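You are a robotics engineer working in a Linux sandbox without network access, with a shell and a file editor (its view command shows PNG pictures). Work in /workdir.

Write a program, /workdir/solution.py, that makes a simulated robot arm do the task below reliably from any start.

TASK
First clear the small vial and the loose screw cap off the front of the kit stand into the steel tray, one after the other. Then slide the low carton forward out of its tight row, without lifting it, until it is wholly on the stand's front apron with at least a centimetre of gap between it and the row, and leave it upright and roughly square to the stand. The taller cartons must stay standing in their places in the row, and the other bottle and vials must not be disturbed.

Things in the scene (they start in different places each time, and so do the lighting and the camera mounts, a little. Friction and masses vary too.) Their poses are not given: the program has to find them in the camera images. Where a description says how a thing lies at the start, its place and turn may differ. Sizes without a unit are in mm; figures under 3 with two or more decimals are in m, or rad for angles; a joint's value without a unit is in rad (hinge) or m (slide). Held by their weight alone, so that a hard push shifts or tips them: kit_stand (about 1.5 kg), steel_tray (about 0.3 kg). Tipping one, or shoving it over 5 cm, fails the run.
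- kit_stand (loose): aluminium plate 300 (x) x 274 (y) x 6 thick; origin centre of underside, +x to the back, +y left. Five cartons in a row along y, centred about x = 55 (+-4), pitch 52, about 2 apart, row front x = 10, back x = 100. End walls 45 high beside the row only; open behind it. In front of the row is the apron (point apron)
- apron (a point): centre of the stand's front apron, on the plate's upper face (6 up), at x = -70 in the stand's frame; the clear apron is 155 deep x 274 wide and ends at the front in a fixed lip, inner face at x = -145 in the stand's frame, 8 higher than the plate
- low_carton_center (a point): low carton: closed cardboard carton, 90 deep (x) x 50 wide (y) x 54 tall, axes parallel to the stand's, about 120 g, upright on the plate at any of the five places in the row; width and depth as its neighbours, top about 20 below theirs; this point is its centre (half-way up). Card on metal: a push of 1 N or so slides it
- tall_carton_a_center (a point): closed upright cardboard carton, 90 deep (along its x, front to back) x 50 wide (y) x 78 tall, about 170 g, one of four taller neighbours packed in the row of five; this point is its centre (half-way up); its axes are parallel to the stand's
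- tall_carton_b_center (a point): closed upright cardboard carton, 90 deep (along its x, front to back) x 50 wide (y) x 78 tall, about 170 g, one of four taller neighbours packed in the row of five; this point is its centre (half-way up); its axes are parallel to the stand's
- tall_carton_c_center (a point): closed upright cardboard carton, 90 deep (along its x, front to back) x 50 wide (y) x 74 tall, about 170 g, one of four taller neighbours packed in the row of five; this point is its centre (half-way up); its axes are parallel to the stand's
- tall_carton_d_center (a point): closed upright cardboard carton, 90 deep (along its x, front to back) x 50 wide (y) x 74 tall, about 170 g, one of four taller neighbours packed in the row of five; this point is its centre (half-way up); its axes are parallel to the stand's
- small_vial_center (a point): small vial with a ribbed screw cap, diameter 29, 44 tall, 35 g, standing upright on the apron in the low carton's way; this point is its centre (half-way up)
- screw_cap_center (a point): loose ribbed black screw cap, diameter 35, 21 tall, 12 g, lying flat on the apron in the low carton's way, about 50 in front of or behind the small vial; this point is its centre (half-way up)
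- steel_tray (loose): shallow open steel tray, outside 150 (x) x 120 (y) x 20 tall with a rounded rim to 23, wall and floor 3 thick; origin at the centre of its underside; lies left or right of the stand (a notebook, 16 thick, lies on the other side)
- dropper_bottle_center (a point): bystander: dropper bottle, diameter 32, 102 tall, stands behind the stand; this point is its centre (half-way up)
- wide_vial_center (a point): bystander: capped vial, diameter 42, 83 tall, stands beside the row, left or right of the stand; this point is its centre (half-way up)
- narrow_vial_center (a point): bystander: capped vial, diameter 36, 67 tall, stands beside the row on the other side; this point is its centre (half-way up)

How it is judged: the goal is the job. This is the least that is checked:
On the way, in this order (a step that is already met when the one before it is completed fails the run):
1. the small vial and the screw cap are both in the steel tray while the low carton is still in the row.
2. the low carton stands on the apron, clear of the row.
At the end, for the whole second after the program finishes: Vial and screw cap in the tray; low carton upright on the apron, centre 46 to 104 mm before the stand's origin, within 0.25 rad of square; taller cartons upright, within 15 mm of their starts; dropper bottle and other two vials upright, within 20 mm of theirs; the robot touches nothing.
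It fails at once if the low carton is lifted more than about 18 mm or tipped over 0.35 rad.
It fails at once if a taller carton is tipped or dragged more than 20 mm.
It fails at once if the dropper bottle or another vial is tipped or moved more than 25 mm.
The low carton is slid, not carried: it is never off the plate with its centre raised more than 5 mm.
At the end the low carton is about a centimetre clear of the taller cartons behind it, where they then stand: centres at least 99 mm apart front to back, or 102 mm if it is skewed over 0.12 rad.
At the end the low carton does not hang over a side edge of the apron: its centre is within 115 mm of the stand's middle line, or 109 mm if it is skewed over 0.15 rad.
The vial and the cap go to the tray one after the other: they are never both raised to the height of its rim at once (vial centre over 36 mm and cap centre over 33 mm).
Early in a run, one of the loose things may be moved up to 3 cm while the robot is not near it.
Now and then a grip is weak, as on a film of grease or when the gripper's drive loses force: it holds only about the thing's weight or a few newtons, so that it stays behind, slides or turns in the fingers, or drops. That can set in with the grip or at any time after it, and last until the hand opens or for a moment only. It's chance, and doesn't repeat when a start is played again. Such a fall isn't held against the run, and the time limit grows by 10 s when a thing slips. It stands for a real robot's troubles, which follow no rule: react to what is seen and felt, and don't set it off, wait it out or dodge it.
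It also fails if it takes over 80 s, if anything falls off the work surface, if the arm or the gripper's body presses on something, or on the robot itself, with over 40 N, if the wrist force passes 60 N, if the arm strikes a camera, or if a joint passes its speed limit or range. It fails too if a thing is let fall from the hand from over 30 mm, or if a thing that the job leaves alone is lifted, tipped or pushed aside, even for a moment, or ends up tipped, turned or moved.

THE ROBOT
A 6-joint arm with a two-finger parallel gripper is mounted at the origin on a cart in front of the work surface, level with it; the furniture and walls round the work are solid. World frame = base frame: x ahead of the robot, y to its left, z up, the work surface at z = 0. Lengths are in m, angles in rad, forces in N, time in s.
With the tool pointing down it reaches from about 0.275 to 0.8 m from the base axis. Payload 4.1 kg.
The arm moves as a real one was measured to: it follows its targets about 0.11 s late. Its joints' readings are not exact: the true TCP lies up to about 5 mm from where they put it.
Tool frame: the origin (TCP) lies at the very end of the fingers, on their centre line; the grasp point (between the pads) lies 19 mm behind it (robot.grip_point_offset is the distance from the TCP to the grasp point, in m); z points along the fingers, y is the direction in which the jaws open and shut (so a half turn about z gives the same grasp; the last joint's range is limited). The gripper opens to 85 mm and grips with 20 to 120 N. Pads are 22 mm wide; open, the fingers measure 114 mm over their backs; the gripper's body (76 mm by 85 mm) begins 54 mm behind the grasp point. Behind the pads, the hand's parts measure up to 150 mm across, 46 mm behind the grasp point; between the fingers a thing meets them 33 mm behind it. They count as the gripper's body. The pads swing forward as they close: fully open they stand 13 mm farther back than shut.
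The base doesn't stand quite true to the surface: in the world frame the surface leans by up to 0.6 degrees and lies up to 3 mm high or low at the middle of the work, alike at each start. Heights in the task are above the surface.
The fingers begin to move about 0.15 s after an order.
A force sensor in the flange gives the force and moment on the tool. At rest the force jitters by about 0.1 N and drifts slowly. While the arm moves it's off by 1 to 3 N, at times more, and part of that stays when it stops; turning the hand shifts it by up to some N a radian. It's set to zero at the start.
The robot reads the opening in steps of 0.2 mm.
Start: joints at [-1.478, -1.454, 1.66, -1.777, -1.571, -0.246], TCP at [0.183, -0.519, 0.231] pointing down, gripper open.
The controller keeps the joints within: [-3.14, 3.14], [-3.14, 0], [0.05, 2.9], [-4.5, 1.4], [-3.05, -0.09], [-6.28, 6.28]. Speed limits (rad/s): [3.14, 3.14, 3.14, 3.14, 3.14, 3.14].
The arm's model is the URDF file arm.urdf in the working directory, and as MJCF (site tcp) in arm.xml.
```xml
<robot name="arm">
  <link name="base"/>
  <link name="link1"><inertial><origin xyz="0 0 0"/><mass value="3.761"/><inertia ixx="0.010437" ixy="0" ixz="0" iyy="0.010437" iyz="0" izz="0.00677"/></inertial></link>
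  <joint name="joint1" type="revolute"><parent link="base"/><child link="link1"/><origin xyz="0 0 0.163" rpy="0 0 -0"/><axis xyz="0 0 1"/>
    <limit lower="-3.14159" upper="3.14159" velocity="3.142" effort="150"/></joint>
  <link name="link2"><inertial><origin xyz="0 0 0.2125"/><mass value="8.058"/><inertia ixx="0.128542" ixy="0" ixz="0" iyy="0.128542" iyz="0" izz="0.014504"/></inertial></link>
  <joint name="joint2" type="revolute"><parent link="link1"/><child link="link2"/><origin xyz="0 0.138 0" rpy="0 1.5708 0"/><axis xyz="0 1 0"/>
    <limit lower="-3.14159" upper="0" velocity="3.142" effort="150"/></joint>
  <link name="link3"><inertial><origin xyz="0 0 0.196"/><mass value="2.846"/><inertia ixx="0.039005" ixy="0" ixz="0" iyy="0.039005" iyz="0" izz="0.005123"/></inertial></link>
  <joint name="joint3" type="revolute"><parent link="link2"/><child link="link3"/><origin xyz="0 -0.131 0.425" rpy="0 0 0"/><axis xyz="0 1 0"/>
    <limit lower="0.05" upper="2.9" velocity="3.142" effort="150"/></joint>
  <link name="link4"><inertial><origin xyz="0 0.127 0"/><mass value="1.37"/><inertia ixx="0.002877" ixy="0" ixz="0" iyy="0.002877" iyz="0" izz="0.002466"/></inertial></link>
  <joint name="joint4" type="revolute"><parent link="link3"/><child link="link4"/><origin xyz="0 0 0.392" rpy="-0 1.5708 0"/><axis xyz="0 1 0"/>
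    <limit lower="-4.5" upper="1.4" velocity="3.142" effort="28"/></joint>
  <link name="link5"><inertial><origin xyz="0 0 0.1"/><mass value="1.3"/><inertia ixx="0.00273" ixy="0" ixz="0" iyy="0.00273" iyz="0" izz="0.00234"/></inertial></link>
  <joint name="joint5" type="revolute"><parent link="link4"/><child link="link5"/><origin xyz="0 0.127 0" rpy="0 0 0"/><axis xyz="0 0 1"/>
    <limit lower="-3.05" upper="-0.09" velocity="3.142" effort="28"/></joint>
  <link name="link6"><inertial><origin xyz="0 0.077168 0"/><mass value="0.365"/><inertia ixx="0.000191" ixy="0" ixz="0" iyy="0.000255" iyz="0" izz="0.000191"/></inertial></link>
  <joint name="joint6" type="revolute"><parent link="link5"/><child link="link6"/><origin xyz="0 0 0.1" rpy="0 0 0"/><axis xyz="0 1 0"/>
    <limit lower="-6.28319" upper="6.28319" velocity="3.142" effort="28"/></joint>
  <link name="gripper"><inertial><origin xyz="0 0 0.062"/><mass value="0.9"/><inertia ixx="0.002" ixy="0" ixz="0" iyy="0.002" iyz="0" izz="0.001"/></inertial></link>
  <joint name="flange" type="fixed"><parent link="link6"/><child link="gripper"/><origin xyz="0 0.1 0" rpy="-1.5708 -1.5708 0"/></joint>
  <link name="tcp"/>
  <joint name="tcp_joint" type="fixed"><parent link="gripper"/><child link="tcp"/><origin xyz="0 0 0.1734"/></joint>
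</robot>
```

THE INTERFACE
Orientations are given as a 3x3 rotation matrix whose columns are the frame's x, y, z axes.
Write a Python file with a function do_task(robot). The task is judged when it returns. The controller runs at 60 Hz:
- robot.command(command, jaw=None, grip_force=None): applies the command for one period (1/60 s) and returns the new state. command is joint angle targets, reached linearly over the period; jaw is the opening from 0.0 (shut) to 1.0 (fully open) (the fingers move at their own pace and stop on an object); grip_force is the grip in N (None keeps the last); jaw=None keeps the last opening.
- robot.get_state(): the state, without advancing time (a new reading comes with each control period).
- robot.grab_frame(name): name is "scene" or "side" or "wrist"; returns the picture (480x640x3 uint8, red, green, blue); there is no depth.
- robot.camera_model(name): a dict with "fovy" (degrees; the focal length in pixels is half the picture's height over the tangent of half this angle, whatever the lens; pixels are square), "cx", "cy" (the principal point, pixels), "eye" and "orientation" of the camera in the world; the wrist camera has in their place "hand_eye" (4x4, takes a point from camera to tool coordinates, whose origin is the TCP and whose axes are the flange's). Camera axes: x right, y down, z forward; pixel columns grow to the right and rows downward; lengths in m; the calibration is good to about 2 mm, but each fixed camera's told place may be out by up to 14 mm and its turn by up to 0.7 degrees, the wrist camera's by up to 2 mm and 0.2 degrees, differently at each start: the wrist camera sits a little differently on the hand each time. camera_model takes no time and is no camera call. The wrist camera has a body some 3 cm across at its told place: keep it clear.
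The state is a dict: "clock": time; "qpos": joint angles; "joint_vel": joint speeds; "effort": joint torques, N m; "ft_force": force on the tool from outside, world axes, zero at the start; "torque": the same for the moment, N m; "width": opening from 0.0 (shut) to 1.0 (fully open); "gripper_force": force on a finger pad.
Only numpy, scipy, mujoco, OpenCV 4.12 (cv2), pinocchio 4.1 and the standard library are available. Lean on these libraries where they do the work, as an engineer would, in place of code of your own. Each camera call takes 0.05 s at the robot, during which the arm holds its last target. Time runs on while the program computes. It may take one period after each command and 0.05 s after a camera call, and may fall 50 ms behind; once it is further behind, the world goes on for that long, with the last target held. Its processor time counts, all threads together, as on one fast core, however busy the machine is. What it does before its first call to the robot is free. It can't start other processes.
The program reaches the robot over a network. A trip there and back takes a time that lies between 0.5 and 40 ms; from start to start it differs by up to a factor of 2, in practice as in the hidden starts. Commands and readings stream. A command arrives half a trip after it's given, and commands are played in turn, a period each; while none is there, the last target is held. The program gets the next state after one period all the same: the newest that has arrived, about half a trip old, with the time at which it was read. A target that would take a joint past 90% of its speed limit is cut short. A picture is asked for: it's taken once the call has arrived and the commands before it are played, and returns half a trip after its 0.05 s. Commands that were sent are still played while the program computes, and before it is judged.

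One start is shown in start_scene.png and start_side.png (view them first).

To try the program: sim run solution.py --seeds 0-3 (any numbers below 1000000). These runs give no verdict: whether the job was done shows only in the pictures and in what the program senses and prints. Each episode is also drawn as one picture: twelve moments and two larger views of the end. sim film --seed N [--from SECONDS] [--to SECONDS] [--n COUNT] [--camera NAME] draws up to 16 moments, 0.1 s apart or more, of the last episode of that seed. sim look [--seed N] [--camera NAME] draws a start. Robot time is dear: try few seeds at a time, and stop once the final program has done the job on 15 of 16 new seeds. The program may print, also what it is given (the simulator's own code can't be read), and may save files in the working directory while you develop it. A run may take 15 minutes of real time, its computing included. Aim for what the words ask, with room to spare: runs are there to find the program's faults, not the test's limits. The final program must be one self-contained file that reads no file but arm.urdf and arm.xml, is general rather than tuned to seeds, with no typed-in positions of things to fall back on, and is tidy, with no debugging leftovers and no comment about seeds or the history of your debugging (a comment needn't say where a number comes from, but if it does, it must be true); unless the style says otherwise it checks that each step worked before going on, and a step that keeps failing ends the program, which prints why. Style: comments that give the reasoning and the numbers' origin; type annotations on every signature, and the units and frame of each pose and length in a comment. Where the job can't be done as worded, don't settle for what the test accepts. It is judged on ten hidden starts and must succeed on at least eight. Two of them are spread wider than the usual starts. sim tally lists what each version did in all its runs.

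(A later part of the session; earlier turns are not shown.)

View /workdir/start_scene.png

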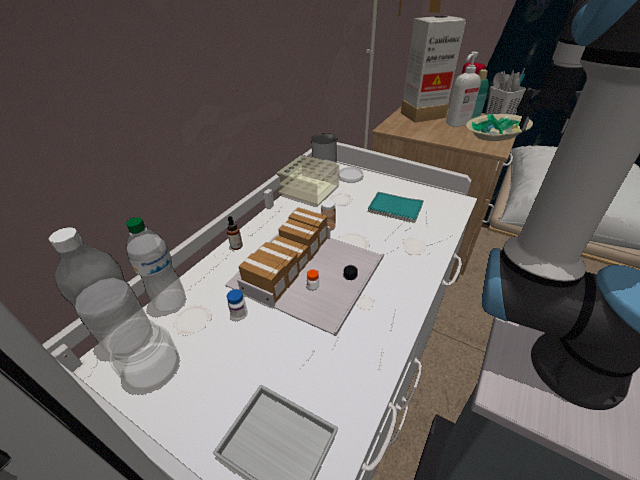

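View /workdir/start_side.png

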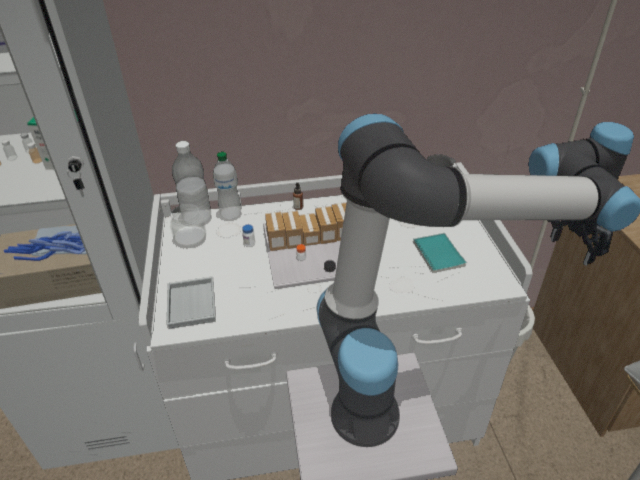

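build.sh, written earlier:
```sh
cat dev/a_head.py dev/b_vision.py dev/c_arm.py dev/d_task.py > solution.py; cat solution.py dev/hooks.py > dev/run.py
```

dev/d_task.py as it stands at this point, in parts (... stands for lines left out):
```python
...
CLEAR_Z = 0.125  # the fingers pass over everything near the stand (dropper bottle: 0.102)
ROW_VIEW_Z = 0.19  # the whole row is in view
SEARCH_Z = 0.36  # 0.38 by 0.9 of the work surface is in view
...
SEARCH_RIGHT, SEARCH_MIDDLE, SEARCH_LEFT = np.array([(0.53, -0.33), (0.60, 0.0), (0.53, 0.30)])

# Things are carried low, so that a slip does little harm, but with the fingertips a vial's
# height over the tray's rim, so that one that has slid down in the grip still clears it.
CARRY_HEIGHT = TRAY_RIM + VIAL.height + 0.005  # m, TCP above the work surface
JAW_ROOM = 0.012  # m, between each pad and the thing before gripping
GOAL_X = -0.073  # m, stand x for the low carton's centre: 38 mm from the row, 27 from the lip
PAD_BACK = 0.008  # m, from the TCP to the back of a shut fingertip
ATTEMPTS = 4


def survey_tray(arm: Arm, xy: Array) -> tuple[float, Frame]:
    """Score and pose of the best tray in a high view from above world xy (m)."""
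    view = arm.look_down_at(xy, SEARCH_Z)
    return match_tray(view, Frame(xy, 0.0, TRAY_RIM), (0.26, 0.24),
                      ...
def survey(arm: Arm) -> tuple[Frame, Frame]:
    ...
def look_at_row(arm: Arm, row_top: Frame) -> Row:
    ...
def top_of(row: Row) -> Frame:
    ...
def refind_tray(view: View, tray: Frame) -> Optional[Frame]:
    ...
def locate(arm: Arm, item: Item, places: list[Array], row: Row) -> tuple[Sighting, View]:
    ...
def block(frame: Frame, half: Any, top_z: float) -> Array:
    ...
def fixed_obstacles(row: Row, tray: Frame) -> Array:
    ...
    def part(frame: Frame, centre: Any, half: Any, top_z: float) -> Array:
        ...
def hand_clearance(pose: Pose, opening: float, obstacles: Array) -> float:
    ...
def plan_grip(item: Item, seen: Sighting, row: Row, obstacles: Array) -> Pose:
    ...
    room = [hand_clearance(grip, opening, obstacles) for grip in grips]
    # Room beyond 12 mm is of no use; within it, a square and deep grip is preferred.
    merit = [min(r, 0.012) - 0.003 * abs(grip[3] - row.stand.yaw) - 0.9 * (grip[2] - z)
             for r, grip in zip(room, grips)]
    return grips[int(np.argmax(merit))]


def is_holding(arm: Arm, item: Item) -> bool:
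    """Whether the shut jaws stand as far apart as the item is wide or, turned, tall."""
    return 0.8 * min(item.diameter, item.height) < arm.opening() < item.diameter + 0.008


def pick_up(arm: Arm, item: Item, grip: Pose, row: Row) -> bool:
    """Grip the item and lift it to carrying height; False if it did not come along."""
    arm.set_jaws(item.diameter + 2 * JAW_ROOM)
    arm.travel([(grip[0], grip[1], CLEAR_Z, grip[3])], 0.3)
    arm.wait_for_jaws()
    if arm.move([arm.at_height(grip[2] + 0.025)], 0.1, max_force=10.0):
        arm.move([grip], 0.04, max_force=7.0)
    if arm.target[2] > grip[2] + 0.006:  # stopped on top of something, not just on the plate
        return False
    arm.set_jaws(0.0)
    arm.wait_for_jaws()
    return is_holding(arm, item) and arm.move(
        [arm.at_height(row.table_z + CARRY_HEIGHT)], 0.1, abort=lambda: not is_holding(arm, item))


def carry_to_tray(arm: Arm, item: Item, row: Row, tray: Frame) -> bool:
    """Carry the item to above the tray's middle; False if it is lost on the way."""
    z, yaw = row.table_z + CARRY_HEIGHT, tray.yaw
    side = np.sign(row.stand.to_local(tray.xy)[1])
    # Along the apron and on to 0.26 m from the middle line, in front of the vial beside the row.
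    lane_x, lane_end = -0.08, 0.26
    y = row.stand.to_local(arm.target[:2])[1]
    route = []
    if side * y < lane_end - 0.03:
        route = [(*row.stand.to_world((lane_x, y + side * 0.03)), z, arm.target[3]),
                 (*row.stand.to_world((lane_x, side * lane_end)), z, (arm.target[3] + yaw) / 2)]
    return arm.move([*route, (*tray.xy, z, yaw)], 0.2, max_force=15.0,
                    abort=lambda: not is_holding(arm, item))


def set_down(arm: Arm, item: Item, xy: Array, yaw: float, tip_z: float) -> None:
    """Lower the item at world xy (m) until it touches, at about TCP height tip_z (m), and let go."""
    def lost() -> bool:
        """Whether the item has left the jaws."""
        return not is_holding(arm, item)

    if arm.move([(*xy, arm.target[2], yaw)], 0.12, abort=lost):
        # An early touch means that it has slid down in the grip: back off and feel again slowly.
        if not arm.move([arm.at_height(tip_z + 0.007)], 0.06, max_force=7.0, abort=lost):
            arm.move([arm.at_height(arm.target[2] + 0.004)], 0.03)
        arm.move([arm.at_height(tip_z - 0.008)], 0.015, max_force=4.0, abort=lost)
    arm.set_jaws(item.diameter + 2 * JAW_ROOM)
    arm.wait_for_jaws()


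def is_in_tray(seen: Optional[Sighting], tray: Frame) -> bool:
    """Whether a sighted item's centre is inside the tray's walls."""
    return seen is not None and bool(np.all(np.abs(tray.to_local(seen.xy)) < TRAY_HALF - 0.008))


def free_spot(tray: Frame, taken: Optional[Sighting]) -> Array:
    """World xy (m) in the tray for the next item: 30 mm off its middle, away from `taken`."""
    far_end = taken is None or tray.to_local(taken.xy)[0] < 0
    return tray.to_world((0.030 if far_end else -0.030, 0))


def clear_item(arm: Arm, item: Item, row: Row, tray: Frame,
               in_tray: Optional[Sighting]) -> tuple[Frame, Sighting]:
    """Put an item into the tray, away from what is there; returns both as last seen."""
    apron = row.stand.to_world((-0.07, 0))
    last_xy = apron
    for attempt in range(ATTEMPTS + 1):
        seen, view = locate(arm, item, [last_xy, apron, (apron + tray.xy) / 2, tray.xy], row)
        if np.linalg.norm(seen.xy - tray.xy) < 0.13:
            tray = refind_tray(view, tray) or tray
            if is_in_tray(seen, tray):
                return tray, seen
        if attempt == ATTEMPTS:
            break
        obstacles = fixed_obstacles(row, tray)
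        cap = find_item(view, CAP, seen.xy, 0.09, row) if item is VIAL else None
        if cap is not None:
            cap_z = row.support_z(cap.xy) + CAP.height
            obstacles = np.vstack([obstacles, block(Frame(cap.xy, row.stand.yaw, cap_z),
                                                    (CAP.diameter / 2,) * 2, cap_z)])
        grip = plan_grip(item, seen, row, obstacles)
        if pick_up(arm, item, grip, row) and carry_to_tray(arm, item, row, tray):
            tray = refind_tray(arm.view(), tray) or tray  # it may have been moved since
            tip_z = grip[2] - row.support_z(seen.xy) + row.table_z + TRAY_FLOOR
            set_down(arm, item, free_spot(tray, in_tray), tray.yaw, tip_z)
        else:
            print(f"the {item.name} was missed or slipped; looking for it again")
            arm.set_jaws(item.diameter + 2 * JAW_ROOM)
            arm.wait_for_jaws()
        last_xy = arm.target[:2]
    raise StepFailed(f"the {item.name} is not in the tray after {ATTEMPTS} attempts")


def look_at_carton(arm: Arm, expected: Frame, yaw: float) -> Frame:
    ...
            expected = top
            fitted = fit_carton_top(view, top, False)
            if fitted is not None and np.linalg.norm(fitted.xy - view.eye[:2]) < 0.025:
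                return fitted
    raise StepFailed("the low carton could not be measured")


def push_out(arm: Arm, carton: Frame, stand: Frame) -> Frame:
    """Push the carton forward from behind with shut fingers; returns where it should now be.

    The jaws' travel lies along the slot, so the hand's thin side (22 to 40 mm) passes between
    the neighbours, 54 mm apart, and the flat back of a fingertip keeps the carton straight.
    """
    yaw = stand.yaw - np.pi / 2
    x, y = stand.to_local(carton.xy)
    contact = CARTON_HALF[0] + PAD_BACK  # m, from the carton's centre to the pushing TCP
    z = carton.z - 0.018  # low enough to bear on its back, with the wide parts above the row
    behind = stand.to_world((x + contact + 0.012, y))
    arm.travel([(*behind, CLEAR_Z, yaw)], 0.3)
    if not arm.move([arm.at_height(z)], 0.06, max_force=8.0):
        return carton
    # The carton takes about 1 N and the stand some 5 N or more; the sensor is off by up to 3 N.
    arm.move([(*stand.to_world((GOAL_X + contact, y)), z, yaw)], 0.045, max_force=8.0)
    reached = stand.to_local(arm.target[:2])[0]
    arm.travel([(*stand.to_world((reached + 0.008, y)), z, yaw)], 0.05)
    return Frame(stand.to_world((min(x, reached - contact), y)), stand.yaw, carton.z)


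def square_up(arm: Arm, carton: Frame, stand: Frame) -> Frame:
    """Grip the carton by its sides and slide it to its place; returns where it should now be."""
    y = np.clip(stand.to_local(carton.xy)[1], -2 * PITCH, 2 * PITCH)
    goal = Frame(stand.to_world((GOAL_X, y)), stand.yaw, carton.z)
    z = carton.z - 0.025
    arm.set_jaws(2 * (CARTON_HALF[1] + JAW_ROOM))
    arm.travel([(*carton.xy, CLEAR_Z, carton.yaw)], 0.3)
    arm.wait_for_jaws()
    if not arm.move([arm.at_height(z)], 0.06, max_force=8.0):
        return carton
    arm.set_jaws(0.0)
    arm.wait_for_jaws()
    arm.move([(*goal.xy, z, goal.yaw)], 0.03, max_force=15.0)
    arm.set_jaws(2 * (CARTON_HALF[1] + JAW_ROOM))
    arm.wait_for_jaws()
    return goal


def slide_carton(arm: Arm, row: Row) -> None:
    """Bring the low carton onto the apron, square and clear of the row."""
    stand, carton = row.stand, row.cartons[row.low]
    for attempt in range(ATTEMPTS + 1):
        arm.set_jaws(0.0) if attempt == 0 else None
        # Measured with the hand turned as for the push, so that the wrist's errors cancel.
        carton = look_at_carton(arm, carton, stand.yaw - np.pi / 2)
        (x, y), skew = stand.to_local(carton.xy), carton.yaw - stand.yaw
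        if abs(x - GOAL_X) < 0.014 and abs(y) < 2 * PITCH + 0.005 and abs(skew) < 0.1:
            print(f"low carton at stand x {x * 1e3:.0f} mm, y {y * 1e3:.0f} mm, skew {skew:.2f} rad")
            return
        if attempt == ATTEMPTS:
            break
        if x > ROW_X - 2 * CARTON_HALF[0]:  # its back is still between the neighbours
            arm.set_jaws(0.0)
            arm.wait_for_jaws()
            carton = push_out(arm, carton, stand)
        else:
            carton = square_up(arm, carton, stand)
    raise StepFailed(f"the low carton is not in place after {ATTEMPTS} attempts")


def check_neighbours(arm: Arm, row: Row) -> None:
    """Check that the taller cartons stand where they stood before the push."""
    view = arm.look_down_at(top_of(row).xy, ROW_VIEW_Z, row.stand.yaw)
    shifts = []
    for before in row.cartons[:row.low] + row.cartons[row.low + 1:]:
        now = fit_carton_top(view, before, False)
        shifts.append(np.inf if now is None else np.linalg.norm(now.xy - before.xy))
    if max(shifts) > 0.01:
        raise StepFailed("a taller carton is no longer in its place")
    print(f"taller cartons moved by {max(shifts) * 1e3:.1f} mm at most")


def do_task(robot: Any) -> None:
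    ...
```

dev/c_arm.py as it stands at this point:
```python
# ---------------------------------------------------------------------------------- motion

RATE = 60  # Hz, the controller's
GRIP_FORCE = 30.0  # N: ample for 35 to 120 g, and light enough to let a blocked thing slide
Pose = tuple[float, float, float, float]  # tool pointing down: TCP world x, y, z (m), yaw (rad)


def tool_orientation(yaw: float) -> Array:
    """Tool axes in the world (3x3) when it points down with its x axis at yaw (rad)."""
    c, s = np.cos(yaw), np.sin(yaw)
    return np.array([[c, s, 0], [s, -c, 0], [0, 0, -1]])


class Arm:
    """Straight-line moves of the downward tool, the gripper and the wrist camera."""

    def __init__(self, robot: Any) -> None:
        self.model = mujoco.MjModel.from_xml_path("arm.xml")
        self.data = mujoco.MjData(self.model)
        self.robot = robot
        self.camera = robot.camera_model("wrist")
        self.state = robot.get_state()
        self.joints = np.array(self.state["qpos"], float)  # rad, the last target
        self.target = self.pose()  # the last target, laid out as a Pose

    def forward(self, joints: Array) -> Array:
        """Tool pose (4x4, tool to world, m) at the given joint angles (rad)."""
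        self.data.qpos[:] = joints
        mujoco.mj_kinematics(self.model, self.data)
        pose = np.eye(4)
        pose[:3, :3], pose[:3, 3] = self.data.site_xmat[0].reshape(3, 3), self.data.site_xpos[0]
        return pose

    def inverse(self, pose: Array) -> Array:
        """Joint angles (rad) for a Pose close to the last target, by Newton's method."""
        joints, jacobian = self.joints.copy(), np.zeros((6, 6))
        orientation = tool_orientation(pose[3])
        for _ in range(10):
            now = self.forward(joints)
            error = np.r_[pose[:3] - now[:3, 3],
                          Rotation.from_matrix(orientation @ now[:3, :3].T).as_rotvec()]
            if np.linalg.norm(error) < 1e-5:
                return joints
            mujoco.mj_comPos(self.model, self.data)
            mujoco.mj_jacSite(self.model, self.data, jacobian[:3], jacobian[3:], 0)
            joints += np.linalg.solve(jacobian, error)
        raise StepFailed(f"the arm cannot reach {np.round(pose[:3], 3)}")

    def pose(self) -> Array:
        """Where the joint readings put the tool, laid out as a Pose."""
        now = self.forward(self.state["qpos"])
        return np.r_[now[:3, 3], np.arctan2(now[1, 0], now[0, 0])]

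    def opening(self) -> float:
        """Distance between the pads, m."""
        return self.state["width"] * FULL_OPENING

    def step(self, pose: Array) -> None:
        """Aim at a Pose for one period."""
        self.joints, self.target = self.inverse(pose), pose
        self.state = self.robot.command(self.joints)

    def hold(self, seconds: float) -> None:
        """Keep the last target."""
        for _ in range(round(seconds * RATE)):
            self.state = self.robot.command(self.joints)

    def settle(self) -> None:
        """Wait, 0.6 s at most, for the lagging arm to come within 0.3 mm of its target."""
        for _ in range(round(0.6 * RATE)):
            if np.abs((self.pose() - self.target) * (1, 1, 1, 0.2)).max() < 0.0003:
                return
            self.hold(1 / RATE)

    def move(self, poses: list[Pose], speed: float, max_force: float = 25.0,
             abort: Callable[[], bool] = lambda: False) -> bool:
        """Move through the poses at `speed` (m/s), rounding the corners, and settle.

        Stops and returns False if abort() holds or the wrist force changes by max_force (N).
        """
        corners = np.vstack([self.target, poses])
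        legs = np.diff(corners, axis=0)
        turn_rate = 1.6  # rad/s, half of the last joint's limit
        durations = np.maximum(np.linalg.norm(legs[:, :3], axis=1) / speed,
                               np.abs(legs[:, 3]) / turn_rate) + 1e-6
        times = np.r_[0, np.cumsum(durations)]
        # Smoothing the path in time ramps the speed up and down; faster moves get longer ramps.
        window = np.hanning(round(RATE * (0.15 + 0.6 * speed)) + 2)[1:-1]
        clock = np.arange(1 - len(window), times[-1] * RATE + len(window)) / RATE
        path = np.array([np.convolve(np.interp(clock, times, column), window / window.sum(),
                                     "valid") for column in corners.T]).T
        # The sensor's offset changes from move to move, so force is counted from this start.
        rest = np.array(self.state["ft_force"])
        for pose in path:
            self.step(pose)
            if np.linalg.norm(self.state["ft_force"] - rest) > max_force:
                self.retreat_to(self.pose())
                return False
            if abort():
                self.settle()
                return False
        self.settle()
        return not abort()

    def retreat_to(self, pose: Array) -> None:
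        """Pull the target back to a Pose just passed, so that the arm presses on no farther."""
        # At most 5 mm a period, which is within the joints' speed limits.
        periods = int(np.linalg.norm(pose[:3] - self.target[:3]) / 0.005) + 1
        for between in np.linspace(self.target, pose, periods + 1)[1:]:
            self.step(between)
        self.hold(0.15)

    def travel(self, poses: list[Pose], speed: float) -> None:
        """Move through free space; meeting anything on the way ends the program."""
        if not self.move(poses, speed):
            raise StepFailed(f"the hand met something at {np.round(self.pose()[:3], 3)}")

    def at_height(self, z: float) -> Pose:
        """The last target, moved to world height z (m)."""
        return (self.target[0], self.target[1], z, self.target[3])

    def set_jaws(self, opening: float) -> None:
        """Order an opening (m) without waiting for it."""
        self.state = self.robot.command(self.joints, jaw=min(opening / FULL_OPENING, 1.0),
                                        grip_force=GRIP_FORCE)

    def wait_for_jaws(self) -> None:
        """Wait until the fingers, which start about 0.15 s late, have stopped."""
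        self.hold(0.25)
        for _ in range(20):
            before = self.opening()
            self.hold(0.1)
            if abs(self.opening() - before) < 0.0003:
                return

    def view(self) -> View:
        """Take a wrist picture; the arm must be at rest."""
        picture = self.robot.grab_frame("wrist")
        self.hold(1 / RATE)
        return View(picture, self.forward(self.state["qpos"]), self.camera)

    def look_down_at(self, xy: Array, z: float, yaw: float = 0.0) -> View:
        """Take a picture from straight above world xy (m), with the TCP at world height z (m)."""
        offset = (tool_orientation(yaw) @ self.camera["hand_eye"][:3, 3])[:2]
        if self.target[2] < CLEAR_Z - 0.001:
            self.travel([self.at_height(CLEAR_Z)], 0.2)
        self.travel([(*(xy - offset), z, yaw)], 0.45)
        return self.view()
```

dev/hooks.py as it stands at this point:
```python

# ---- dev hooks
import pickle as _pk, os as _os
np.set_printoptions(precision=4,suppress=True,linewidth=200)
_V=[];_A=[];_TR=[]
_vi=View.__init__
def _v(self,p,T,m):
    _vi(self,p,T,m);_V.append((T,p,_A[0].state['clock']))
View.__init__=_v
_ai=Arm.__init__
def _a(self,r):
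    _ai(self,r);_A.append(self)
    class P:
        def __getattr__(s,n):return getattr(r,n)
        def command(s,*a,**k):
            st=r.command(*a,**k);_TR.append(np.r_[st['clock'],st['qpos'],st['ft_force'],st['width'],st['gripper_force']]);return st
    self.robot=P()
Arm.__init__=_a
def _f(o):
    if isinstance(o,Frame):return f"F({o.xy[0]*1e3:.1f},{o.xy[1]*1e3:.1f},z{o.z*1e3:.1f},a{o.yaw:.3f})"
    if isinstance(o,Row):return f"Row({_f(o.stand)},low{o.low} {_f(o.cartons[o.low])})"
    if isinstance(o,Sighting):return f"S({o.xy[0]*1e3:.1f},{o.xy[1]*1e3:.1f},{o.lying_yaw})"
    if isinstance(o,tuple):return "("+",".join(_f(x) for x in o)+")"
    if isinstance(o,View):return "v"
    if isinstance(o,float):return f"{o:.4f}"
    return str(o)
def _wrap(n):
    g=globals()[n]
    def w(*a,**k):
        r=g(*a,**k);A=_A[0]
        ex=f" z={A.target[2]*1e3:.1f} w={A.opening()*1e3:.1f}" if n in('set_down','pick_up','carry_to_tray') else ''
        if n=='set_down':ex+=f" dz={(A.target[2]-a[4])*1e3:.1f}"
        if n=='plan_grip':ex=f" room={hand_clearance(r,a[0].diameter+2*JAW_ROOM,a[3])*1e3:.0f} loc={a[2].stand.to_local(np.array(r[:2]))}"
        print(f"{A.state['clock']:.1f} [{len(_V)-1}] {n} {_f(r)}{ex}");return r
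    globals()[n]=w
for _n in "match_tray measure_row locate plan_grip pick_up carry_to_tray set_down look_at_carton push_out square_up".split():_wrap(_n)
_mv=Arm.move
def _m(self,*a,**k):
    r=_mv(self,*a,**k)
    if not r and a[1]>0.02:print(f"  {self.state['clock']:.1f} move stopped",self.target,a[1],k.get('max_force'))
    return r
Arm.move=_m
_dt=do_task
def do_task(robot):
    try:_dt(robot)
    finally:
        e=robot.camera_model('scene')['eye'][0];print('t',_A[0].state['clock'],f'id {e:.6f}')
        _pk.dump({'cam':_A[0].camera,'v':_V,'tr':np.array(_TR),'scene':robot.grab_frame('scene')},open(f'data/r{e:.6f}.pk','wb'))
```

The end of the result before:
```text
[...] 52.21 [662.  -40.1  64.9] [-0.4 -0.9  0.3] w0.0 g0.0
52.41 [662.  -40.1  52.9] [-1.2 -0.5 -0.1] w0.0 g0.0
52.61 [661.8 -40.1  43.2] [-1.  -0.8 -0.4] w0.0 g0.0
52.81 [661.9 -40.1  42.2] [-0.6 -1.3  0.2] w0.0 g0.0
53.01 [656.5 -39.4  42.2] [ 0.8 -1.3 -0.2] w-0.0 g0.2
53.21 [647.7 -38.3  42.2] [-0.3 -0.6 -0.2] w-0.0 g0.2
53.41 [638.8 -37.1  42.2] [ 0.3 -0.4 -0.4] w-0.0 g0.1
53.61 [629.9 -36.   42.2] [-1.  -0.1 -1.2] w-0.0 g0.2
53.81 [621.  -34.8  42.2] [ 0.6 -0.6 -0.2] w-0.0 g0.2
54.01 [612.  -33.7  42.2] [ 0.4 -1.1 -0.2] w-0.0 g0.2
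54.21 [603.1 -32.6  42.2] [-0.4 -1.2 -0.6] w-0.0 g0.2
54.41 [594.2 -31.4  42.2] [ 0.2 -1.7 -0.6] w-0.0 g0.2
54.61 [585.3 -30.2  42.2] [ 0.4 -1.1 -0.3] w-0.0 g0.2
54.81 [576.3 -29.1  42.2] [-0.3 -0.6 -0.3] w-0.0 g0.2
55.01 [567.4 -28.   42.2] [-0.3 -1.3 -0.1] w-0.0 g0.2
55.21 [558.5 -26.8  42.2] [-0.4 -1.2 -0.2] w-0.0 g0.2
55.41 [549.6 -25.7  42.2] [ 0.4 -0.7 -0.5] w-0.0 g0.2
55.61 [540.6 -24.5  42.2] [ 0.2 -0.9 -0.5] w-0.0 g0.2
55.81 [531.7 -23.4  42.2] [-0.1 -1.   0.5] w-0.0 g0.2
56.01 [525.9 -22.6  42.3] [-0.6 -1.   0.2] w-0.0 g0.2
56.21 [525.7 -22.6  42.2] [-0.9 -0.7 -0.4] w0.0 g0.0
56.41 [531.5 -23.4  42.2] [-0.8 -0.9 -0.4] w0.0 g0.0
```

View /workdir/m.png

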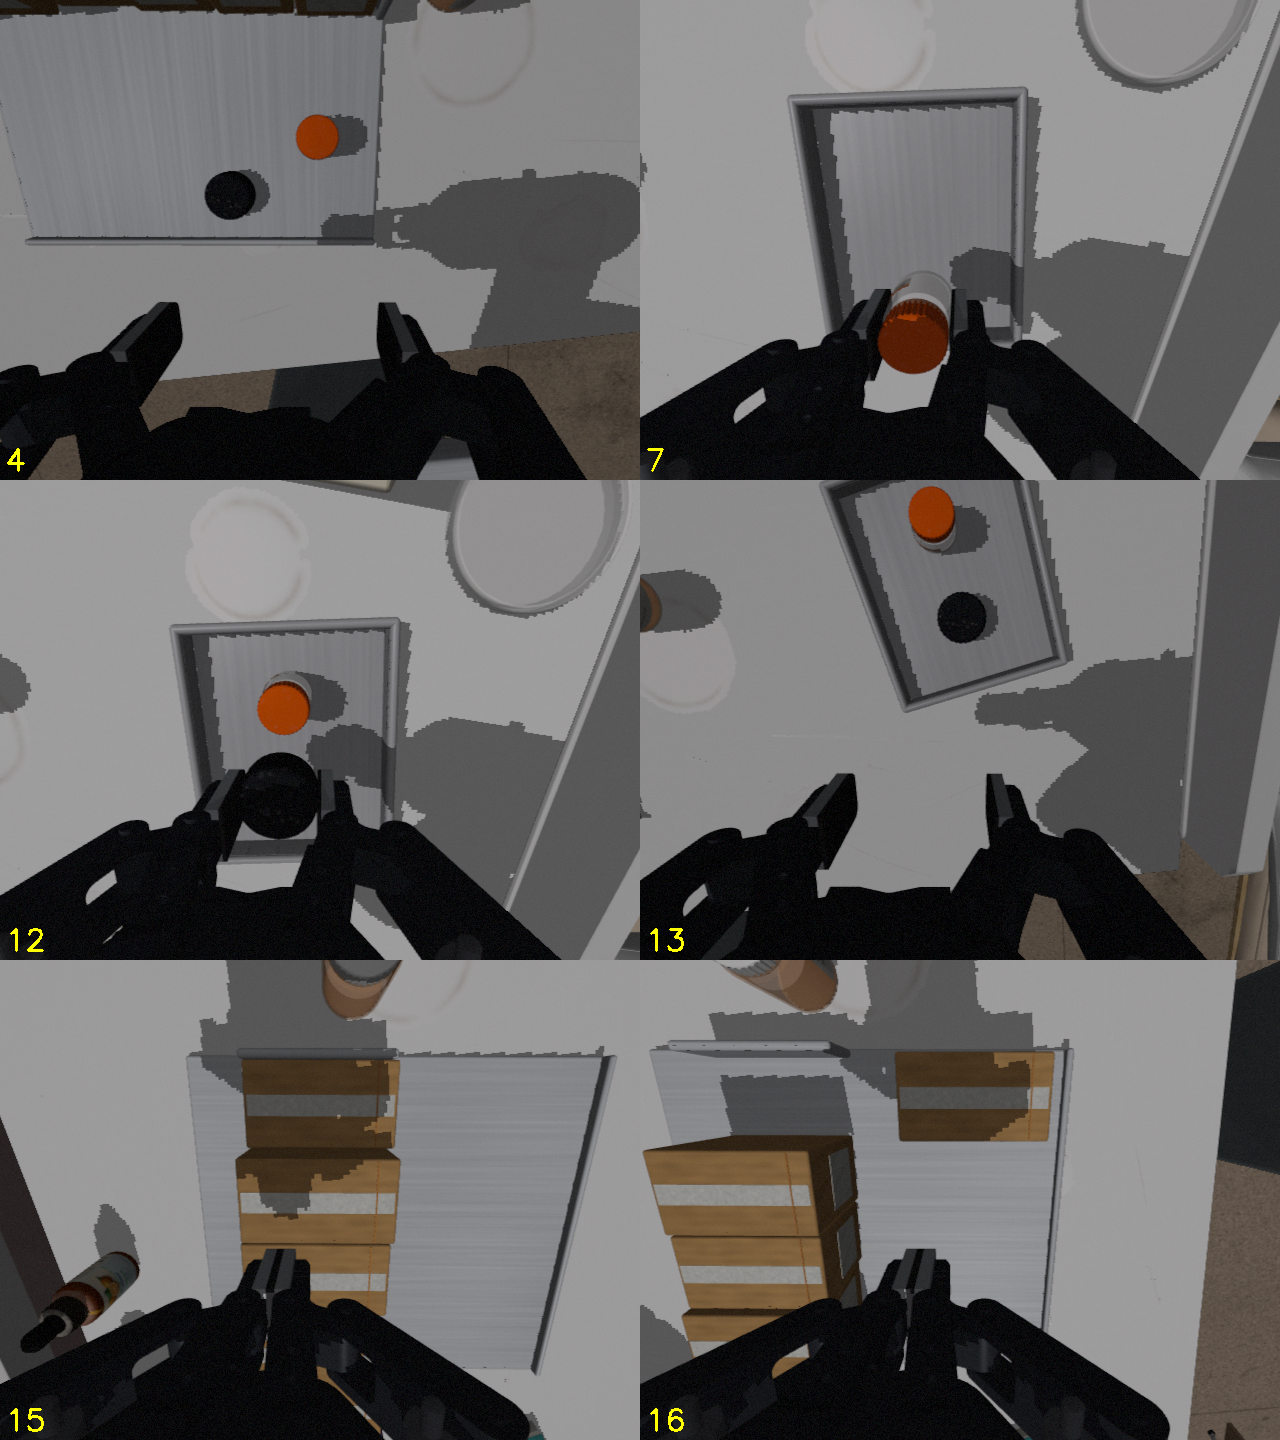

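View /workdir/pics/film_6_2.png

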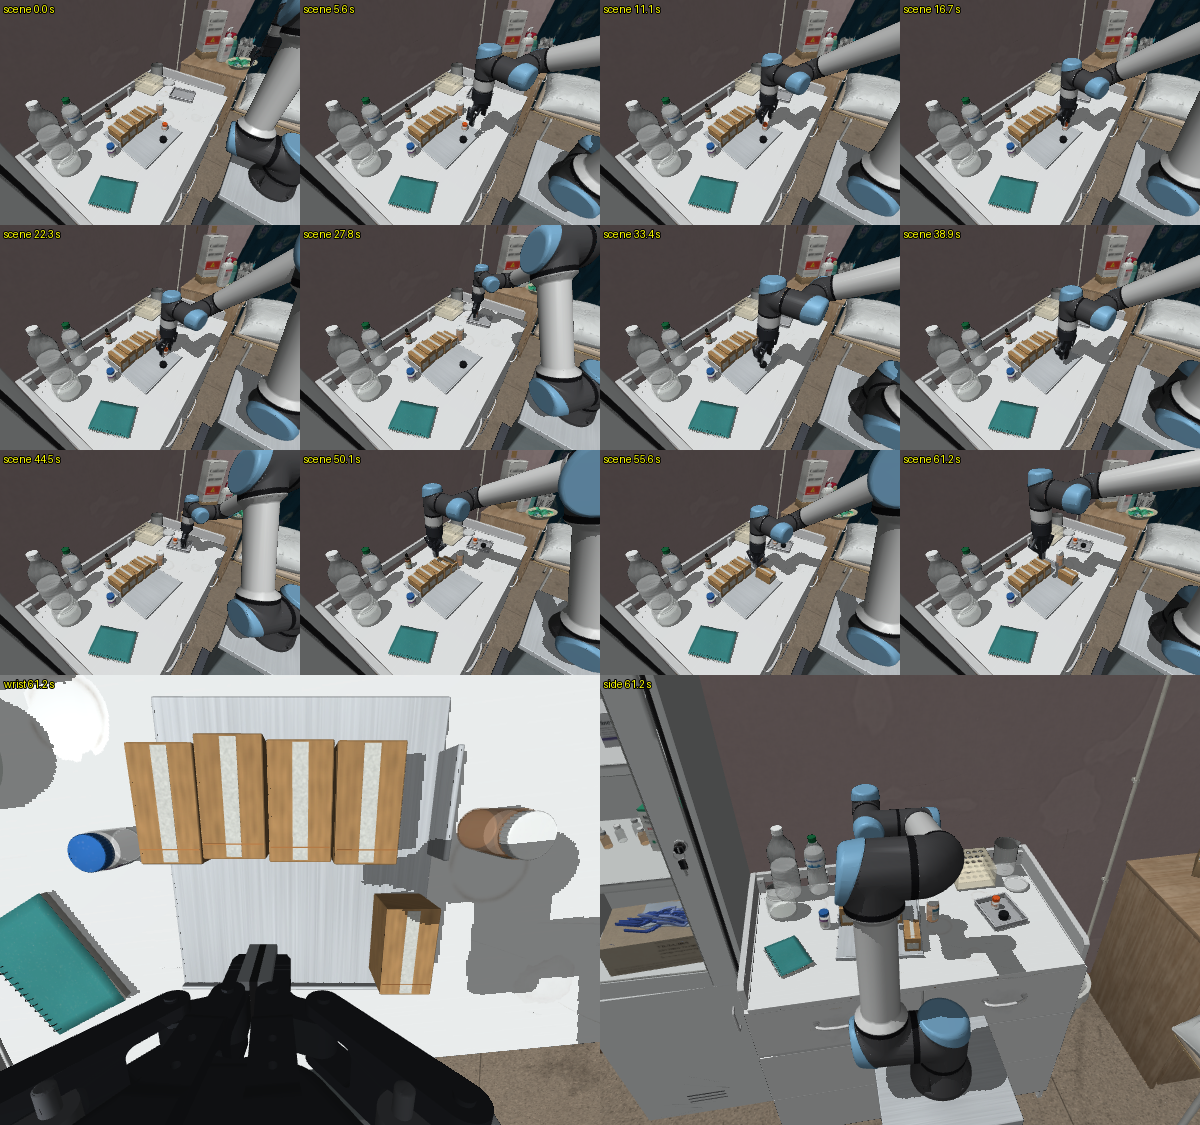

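```bash
cd /workdir; python3 - <<'E'
s=open('dev/d_task.py').read()
def rep(a,b,new):
    global s
    i=s.index(a); j=s.index(b,i); s=s[:i]+new+s[j:]
s=s.replace("PAD_BACK = 0.008  # m, from the TCP to the back of a shut fingertip","FINGER_BACK = (0.114 - FULL_OPENING) / 2  # m, from the TCP to the back of a shut finger")
rep('def is_holding','def carry_to_tray','''def is_holding(arm: Arm) -> bool:
    """Whether something keeps the shut jaws apart; both items are over 20 mm every way."""
    return arm.opening() > 0.012


def open_round(arm: Arm, width: float) -> None:
    """Open the jaws to clear a thing of the given width (m), and wait for them."""
    arm.set_jaws(width + 2 * JAW_ROOM)
    arm.wait_for_jaws()


def reach_down(arm: Arm, top_z: float, z: float) -> bool:
    """Lower the TCP to world height z (m), feeling its way from just over top_z (m).

    False if it lands on something well short of z. Contact is stiff (10 N were measured on
    touching at 15 mm/s), hence the low speed wherever a touch is possible.
    """
    arm.travel([arm.at_height(top_z + 0.006)], 0.15)
    arm.move([arm.at_height(z)], 0.035, max_force=6.0)
    return arm.target[2] < z + 0.006


def pick_up(arm: Arm, item: Item, grip: Pose, row: Row) -> bool:
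    """Grip the item and lift it to carrying height; False if the grip misses or is weak."""
    def is_poor() -> bool:
        """Whether the jaws are empty or have lost most of their force."""
        return not is_holding(arm) or arm.state["gripper_force"] < 0.3 * GRIP_FORCE

    arm.set_jaws(item.diameter + 2 * JAW_ROOM)
    arm.travel([(grip[0], grip[1], CLEAR_Z, grip[3])], 0.3)
    if not reach_down(arm, row.stand.z + VIAL.height, grip[2]):
        return False
    arm.set_jaws(0.0)
    arm.wait_for_jaws()
    return not is_poor() and arm.move([arm.at_height(row.table_z + CARRY_HEIGHT)], 0.1,
                                      abort=is_poor)


''')
s=s.replace("def carry_to_tray(arm: Arm, item: Item, row","def carry_to_tray(arm: Arm, row").replace("abort=lambda: not is_holding(arm, item))","abort=lambda: not is_holding(arm))")
rep('def set_down','def is_in_tray','''def set_down(arm: Arm, item: Item, tip_z: float) -> None:
    """Lower the item, if it is still held, until it touches, and open the jaws.

    tip_z (m, world) is the TCP's height at the touch if the item has not slid in the grip.
    """
    def is_lost() -> bool:
        """Whether the item has left the jaws."""
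        return not is_holding(arm)

    # It can have slid down by as much as the fingers overlapped it: from there on, go slowly.
    feel_z = tip_z + item.height - item.tip_height
    if not is_lost() and arm.target[2] > feel_z:
        arm.move([arm.at_height(feel_z)], 0.08, max_force=10.0, abort=is_lost)
    if not is_lost():
        arm.move([arm.at_height(tip_z - 0.008)], 0.02, max_force=5.0, abort=is_lost)
    open_round(arm, item.diameter)


''')
rep('def free_spot','def clear_item','''def free_spot(tray: Frame, taken: Optional[Sighting]) -> Array:
    """World xy (m) on the tray's long axis for the next item, 60 mm from `taken` if possible."""
    if taken is None:
        return tray.to_world((0.030, 0))
    x = tray.to_local(taken.xy)[0]
    # At 45 mm from the middle the cap is still 9 mm from the end wall.
    return tray.to_world((np.copysign(np.clip(0.060 - abs(x), 0.030, 0.045), -x), 0))


''')
rep('        if pick_up(arm, item, grip, row) and','        last_xy = arm','''        tip_height = grip[2] - row.support_z(seen.xy)
        if pick_up(arm, item, grip, row) and carry_to_tray(arm, row, tray):
            tray = refind_tray(arm.view(), tray) or tray  # it may have been moved since
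            arm.move([(*free_spot(tray, in_tray), arm.target[2], tray.yaw)], 0.12,
                     abort=lambda: not is_holding(arm))
            set_down(arm, item, row.table_z + TRAY_FLOOR + tip_height)
        else:
            print(f"the grip on the {item.name} failed; looking for it again")
            set_down(arm, item, row.support_z(arm.target[:2]) + tip_height)
''')
s=s.replace('''        last_xy = arm.target[:2]
''','''        last_xy = arm.target[:2]
''')
rep('def push_out','def check_neighbours','''def push_out(arm: Arm, carton: Frame, stand: Frame) -> Frame:
    """Push the carton forward from behind with shut fingers; returns where it should now be.

    The jaws' travel lies along the slot, so the hand's thin side passes between the neighbours,
    54 mm apart, and the flat back of a finger, 22 mm wide, keeps the carton straight.
    """
    yaw = stand.yaw - np.pi / 2
    arm.set_jaws(0.0)
    turned = look_at_carton(arm, carton, yaw)
    # The camera's mounting error turns with the hand. `carton` was measured with the hand square
    # to the stand, so the difference that the quarter turn makes gives the error, to take out.
    error = np.linalg.solve(np.eye(2) - turn(-np.pi / 2), carton.xy - turned.xy)
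    true_xy = carton.xy - error if np.linalg.norm(error) < 0.006 else turned.xy
    x, y = stand.to_local(true_xy)
    contact = CARTON_HALF[0] + FINGER_BACK  # m, from the carton's centre to the pushing TCP
    z = carton.z - 0.018  # the fingers bear on its back, the hand's wide parts pass over the row
    arm.travel([(*stand.to_world((x + contact + 0.008, y)), CLEAR_Z, yaw)], 0.3)
    if not reach_down(arm, stand.z + CARTON_HEIGHTS.max(), z):
        return carton
    # The carton takes about 1 N and the sensor is off by up to 3 N: 6 N means a jam.
    arm.move([(*stand.to_world((GOAL_X + contact, y)), z, yaw)], 0.045, max_force=6.0)
    reached = stand.to_local(arm.target[:2])[0]
    arm.travel([(*stand.to_world((reached + 0.008, y)), z, yaw)], 0.05)
    return Frame(stand.to_world((min(x, reached - contact), y)), stand.yaw, carton.z)


def square_up(arm: Arm, carton: Frame, stand: Frame) -> Frame:
    """Grip the carton by its sides and slide it to its place; returns where it should now be."""
    y = np.clip(stand.to_local(carton.xy)[1], -2 * PITCH, 2 * PITCH)
    z = carton.z - 0.025  # the hand's body is then above the row
    arm.set_jaws(2 * (CARTON_HALF[1] + JAW_ROOM))
    arm.travel([(*carton.xy, CLEAR_Z, carton.yaw)], 0.15)
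    if not reach_down(arm, stand.z + CARTON_HEIGHTS.max(), z):
        return carton
    arm.set_jaws(0.0)
    arm.wait_for_jaws()
    arm.move([(*stand.to_world((GOAL_X, y)), z, stand.yaw)], 0.03, max_force=15.0)
    open_round(arm, 2 * CARTON_HALF[1])
    return Frame(arm.target[:2], arm.target[3], carton.z)


def slide_carton(arm: Arm, row: Row) -> None:
    """Bring the low carton onto the apron, square and clear of the row."""
    stand, carton = row.stand, row.cartons[row.low]
    for _ in range(ATTEMPTS):
        in_row = stand.to_local(carton.xy)[0] > ROW_X - 2 * CARTON_HALF[0]
        expected = push_out(arm, carton, stand) if in_row else square_up(arm, carton, stand)
        carton = look_at_carton(arm, expected, stand.yaw)
        (x, y), skew = stand.to_local(carton.xy), carton.yaw - stand.yaw
        print(f"low carton at stand x {x * 1e3:.0f} mm, y {y * 1e3:.0f} mm, skew {skew:.2f} rad")
        # Well inside the job's bounds: 20 mm or more from the row, and no overhang at the sides.
        if abs(x - GOAL_X) < 0.014 and abs(y) < 2 * PITCH + 0.004 and abs(skew) < 0.08:
            return
    raise StepFailed(f"the low carton is not in place after {ATTEMPTS} attempts")


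''')
s=s.replace("ATTEMPTS = 4","ATTEMPTS = 5")
open('dev/d_task.py','w').write(s)
s=open('dev/c_arm.py').read()
s=s.replace("GRIP_FORCE = 30.0  # N: ample for 35 to 120 g, and light enough to let a blocked thing slide","GRIP_FORCE = 22.0  # N: ample for 12 to 120 g, and light enough to let a blocked thing slide")
open('dev/c_arm.py','w').write(s)
s=open('dev/hooks.py').read()
s=s.replace("a[4])*1e3","a[2])*1e3").replace("a[1]>0.02:","a[1]>0.021:")
open('dev/hooks.py','w').write(s)
E
sh dev/build.sh; sim run dev/run.py --seeds 3-6
```

```text
seed 3: ran (55.49 s, 0.13 s of it while the program computed)
  peaks (forces smoothed over 0.04 s; joint_speed as a share of its limit): {'wrist_N': 17.12, 'joint_speed': 0.54}
  printed:
    1.5 [0] match_tray (0.2525,F(381.0,-257.3,z23.0,a0.714))
    3.6 [1] match_tray (0.7495,F(472.4,356.3,z23.0,a-0.143))
    6.0 [3] measure_row Row(F(549.5,42.4,z7.4,a0.020),low2 F(602.7,43.5,z61.4,a0.019))
    7.0 [4] locate (S(484.6,22.2,None),v)
    7.0 [4] plan_grip (0.4846,0.0222,0.0214,0.0204) room=29 loc=[-0.0653 -0.0189]
      10.8 move stopped [0.4846 0.0222 0.0266 0.0204] 0.1 None
    10.8 [4] pick_up False z=26.6 w=28.7
    the grip on the small vial failed; looking for it again
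    12.2 [4] set_down None z=13.4 w=53.0 dz=-8.0
    14.0 [5] locate (S(484.3,21.5,None),v)
    14.0 [5] plan_grip (0.4843,0.0215,0.0214,0.0204) room=29 loc=[-0.0656 -0.0196]
    18.3 [5] pick_up True z=73.4 w=28.1
    20.4 [5] carry_to_tray True z=73.4 w=28.1
    20.5 [6] match_tray (0.4834,F(468.5,364.4,z24.4,a-0.143))
    24.1 [6] set_down None z=18.3 w=53.0 dz=-0.1
    25.9 [7] locate (S(498.3,359.2,None),v)
    25.9 [7] match_tray (0.8067,F(465.4,359.8,z24.4,a-0.143))
    27.3 [8] measure_row Row(F(549.4,42.2,z7.4,a0.021),low2 F(602.5,43.2,z61.4,a0.021))
    29.1 [10] locate (S(449.3,108.7,None),v)
    29.1 [10] plan_grip (0.4493,0.1087,0.0114,0.0209) room=32 loc=[-0.0987  0.0686]
    33.8 [10] pick_up True z=73.4 w=33.6
    35.5 [10] carry_to_tray True z=73.4 w=33.6
    35.6 [11] match_tray (0.4919,F(468.5,364.4,z24.4,a-0.143))
    38.9 [11] set_down None z=8.6 w=59.1 dz=0.3
    40.7 [12] locate (S(438.7,367.6,None),v)
    40.7 [12] match_tray (0.6174,F(463.6,365.1,z24.4,a-0.143))
    42.2 [13] measure_row Row(F(549.5,42.2,z7.4,a0.021),low2 F(602.7,43.2,z61.4,a0.022))
    43.9 [14] look_at_carton F(601.2,43.9,z61.4,a0.019)
    50.6 [14] push_out F(476.5,41.6,z61.4,a0.021)
    53.1 [15] look_at_carton F(477.5,40.4,z61.4,a0.024)
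    low carton at stand x -72 mm, y -0 mm, skew 0.00 rad
    taller cartons moved by 0.2 mm at most
    done
    t 54.1167 id 0.231318
seed 4: ran (57.82 s, 0.12 s of it while the program computed)
  peaks (forces smoothed over 0.04 s; joint_speed as a share of its limit): {'wrist_N': 22.11, 'joint_speed': 0.54}
  printed:
    1.5 [0] match_tray (0.5829,F(380.0,-392.5,z23.0,a0.000))
    3.6 [1] match_tray (0.2956,F(632.5,410.0,z23.0,a-1.571))
    6.0 [3] measure_row Row(F(540.7,15.3,z4.8,a-0.129),low2 F(594.4,8.2,z58.8,a-0.128))
    7.8 [5] locate (S(448.2,-64.6,None),v)
    7.8 [5] plan_grip (0.4482,-0.0646,0.0188,-0.1289) room=30 loc=[-0.0815 -0.0911]
      11.6 move stopped [ 0.4482 -0.0646  0.0255 -0.1289] 0.1 None
    11.6 [5] pick_up False z=25.5 w=28.6
    the grip on the small vial failed; looking for it again
    13.0 [5] set_down None z=14.7 w=53.0 dz=-4.1
    14.8 [6] locate (S(448.2,-65.3,None),v)
    14.8 [6] plan_grip (0.4482,-0.0653,0.0188,-0.1289) room=29 loc=[-0.0814 -0.0919]
    19.1 [6] pick_up True z=70.8 w=28.6
    21.2 [6] carry_to_tray True z=70.8 w=28.6
    21.2 [7] match_tray (0.5873,F(395.0,-412.5,z21.8,a0.000))
    25.2 [7] set_down None z=11.3 w=53.0 dz=-4.4
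    27.0 [8] locate (S(425.0,-413.4,None),v)
    27.0 [8] match_tray (0.8594,F(395.1,-410.0,z21.8,a-0.060))
    28.7 [9] measure_row Row(F(540.7,15.5,z4.7,a-0.129),low2 F(594.3,8.4,z58.7,a-0.129))
    30.4 [11] locate (S(477.8,58.0,None),v)
    30.4 [11] plan_grip (0.4778,0.0580,0.0087,-0.1291) room=26 loc=[-0.0679  0.0341]
    35.0 [11] pick_up True z=70.7 w=33.6
    37.9 [11] carry_to_tray True z=70.7 w=33.6
    37.9 [12] match_tray (0.5560,F(395.1,-407.5,z21.8,a0.000))
    41.0 [12] set_down None z=9.2 w=59.1 dz=3.5
    42.8 [13] locate (S(364.3,-408.2,None),v)
    42.8 [13] match_tray (0.6416,F(392.6,-405.0,z21.8,a0.000))
    44.5 [14] measure_row Row(F(540.7,15.5,z4.7,a-0.129),low2 F(594.3,8.4,z58.7,a-0.128))
    46.2 [15] look_at_carton F(592.8,8.7,z58.7,a-0.129)
    53.0 [15] push_out F(468.4,25.6,z58.7,a-0.129)
    55.5 [16] look_at_carton F(469.2,24.2,z58.7,a-0.125)
    low carton at stand x -72 mm, y -1 mm, skew 0.00 rad
    taller cartons moved by 0.2 mm at most
    done
    t 56.45 id 0.237091
seed 5: ran (46.61 s, 0.07 s of it while the program computed)
  peaks (forces smoothed over 0.04 s; joint_speed as a share of its limit): {'wrist_N': 18.52, 'joint_speed': 0.52}
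  printed:
    1.5 [0] match_tray (0.8261,F(510.6,-271.6,z23.0,a-0.143))
    4.0 [2] measure_row Row(F(545.4,60.5,z5.7,a-0.070),low0 F(590.8,-48.1,z59.7,a-0.067))
    5.8 [4] locate (S(475.1,-18.0,None),v)
    5.8 [4] plan_grip (0.4751,-0.0180,0.0197,-0.0704) room=13 loc=[-0.0646 -0.0832]
    10.1 [4] pick_up True z=71.7 w=28.2
    11.9 [4] carry_to_tray True z=71.7 w=28.2
    12.0 [5] match_tray (0.5027,F(491.1,-254.9,z22.7,a-0.203))
    15.4 [5] set_down None z=17.5 w=53.0 dz=0.8
    17.2 [6] locate (S(520.4,-262.2,None),v)
    17.2 [6] match_tray (0.8623,F(490.1,-259.8,z22.7,a-0.203))
    18.6 [7] measure_row Row(F(545.3,60.6,z5.8,a-0.070),low0 F(590.7,-48.1,z59.8,a-0.064))
    20.5 [9] locate (S(420.5,-34.8,None),v)
    20.5 [9] plan_grip (0.4205,-0.0348,0.0098,-0.0702) room=13 loc=[-0.1178 -0.104 ]
    25.1 [9] pick_up True z=71.8 w=33.6
    26.8 [9] carry_to_tray True z=71.8 w=33.6
    26.9 [10] match_tray (0.5134,F(490.5,-257.3,z22.7,a-0.173))
    30.1 [10] set_down None z=7.9 w=59.1 dz=1.1
    31.9 [11] locate (S(461.0,-253.1,None),v)
    31.9 [11] match_tray (0.6450,F(484.6,-261.2,z22.7,a-0.203))
    33.3 [12] measure_row Row(F(545.4,60.6,z5.8,a-0.069),low0 F(590.8,-48.1,z59.8,a-0.066))
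    35.0 [13] look_at_carton F(587.5,-46.5,z59.8,a-0.071)
    41.7 [13] push_out F(465.4,-37.1,z59.8,a-0.069)
    44.2 [14] look_at_carton F(467.6,-38.3,z59.8,a-0.066)
    low carton at stand x -71 mm, y -104 mm, skew 0.00 rad
    taller cartons moved by 0.1 mm at most
    done
    t 45.25 id 0.237053
seed 6: ran (49.5 s, 0.14 s of it while the program computed)
  peaks (forces smoothed over 0.04 s; joint_speed as a share of its limit): {'wrist_N': 18.24, 'joint_speed': 0.55}
  printed:
    1.5 [0] match_tray (0.2797,F(365.6,-449.5,z23.0,a-1.499))
    3.6 [1] match_tray (0.8009,F(457.6,291.9,z23.0,a0.214))
    6.0 [3] measure_row Row(F(563.6,-38.4,z8.0,a-0.042),low2 F(622.5,-40.7,z62.0,a-0.041))
    7.0 [4] locate (S(505.4,-47.8,None),v)
    7.0 [4] plan_grip (0.5054,-0.0478,0.0220,-0.0417) room=19 loc=[-0.0577 -0.0119]
    11.3 [4] pick_up True z=74.0 w=28.1
    13.5 [4] carry_to_tray True z=74.0 w=28.1
    13.6 [5] match_tray (0.6191,F(484.0,286.7,z25.0,a0.184))
    17.4 [5] set_down None z=18.8 w=53.0 dz=-0.2
    19.1 [6] locate (S(512.8,290.4,None),v)
    19.1 [6] match_tray (0.8637,F(484.0,286.7,z25.0,a0.184))
    20.6 [7] measure_row Row(F(563.5,-38.4,z8.1,a-0.041),low2 F(622.5,-40.7,z62.1,a-0.042))
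    22.4 [9] locate (S(493.6,-123.6,None),v)
    22.4 [9] plan_grip (0.4936,-0.1236,0.0121,-0.0412) room=14 loc=[-0.0664 -0.088 ]
    27.0 [9] pick_up True z=74.1 w=33.6
    29.5 [9] carry_to_tray True z=74.1 w=33.6
    29.6 [10] match_tray (0.5494,F(484.4,284.2,z25.0,a0.184))
    32.9 [10] set_down None z=8.6 w=59.1 dz=-0.5
    34.7 [11] locate (S(453.7,276.8,None),v)
    34.7 [11] match_tray (0.6446,F(479.5,283.3,z25.0,a0.184))
    36.1 [12] measure_row Row(F(563.6,-38.5,z8.3,a-0.040),low2 F(622.6,-40.8,z62.3,a-0.041))
    37.8 [13] look_at_carton F(620.8,-39.3,z62.3,a-0.042)
    44.7 [13] push_out F(490.8,-33.8,z62.3,a-0.040)
    47.2 [14] look_at_carton F(491.5,-35.7,z62.3,a-0.037)
    low carton at stand x -72 mm, y -0 mm, skew 0.00 rad
    taller cartons moved by 0.3 mm at most
    done
    t 48.1417 id 0.246142
seed 3 drawn, picture: /workdir/pics/film_10_3.png
seed 4 drawn, picture: /workdir/pics/film_10_4.png
seed 5 drawn, picture: /workdir/pics/film_10_5.png
seed 6 drawn, picture: /workdir/pics/film_10_6.png
4 run
```

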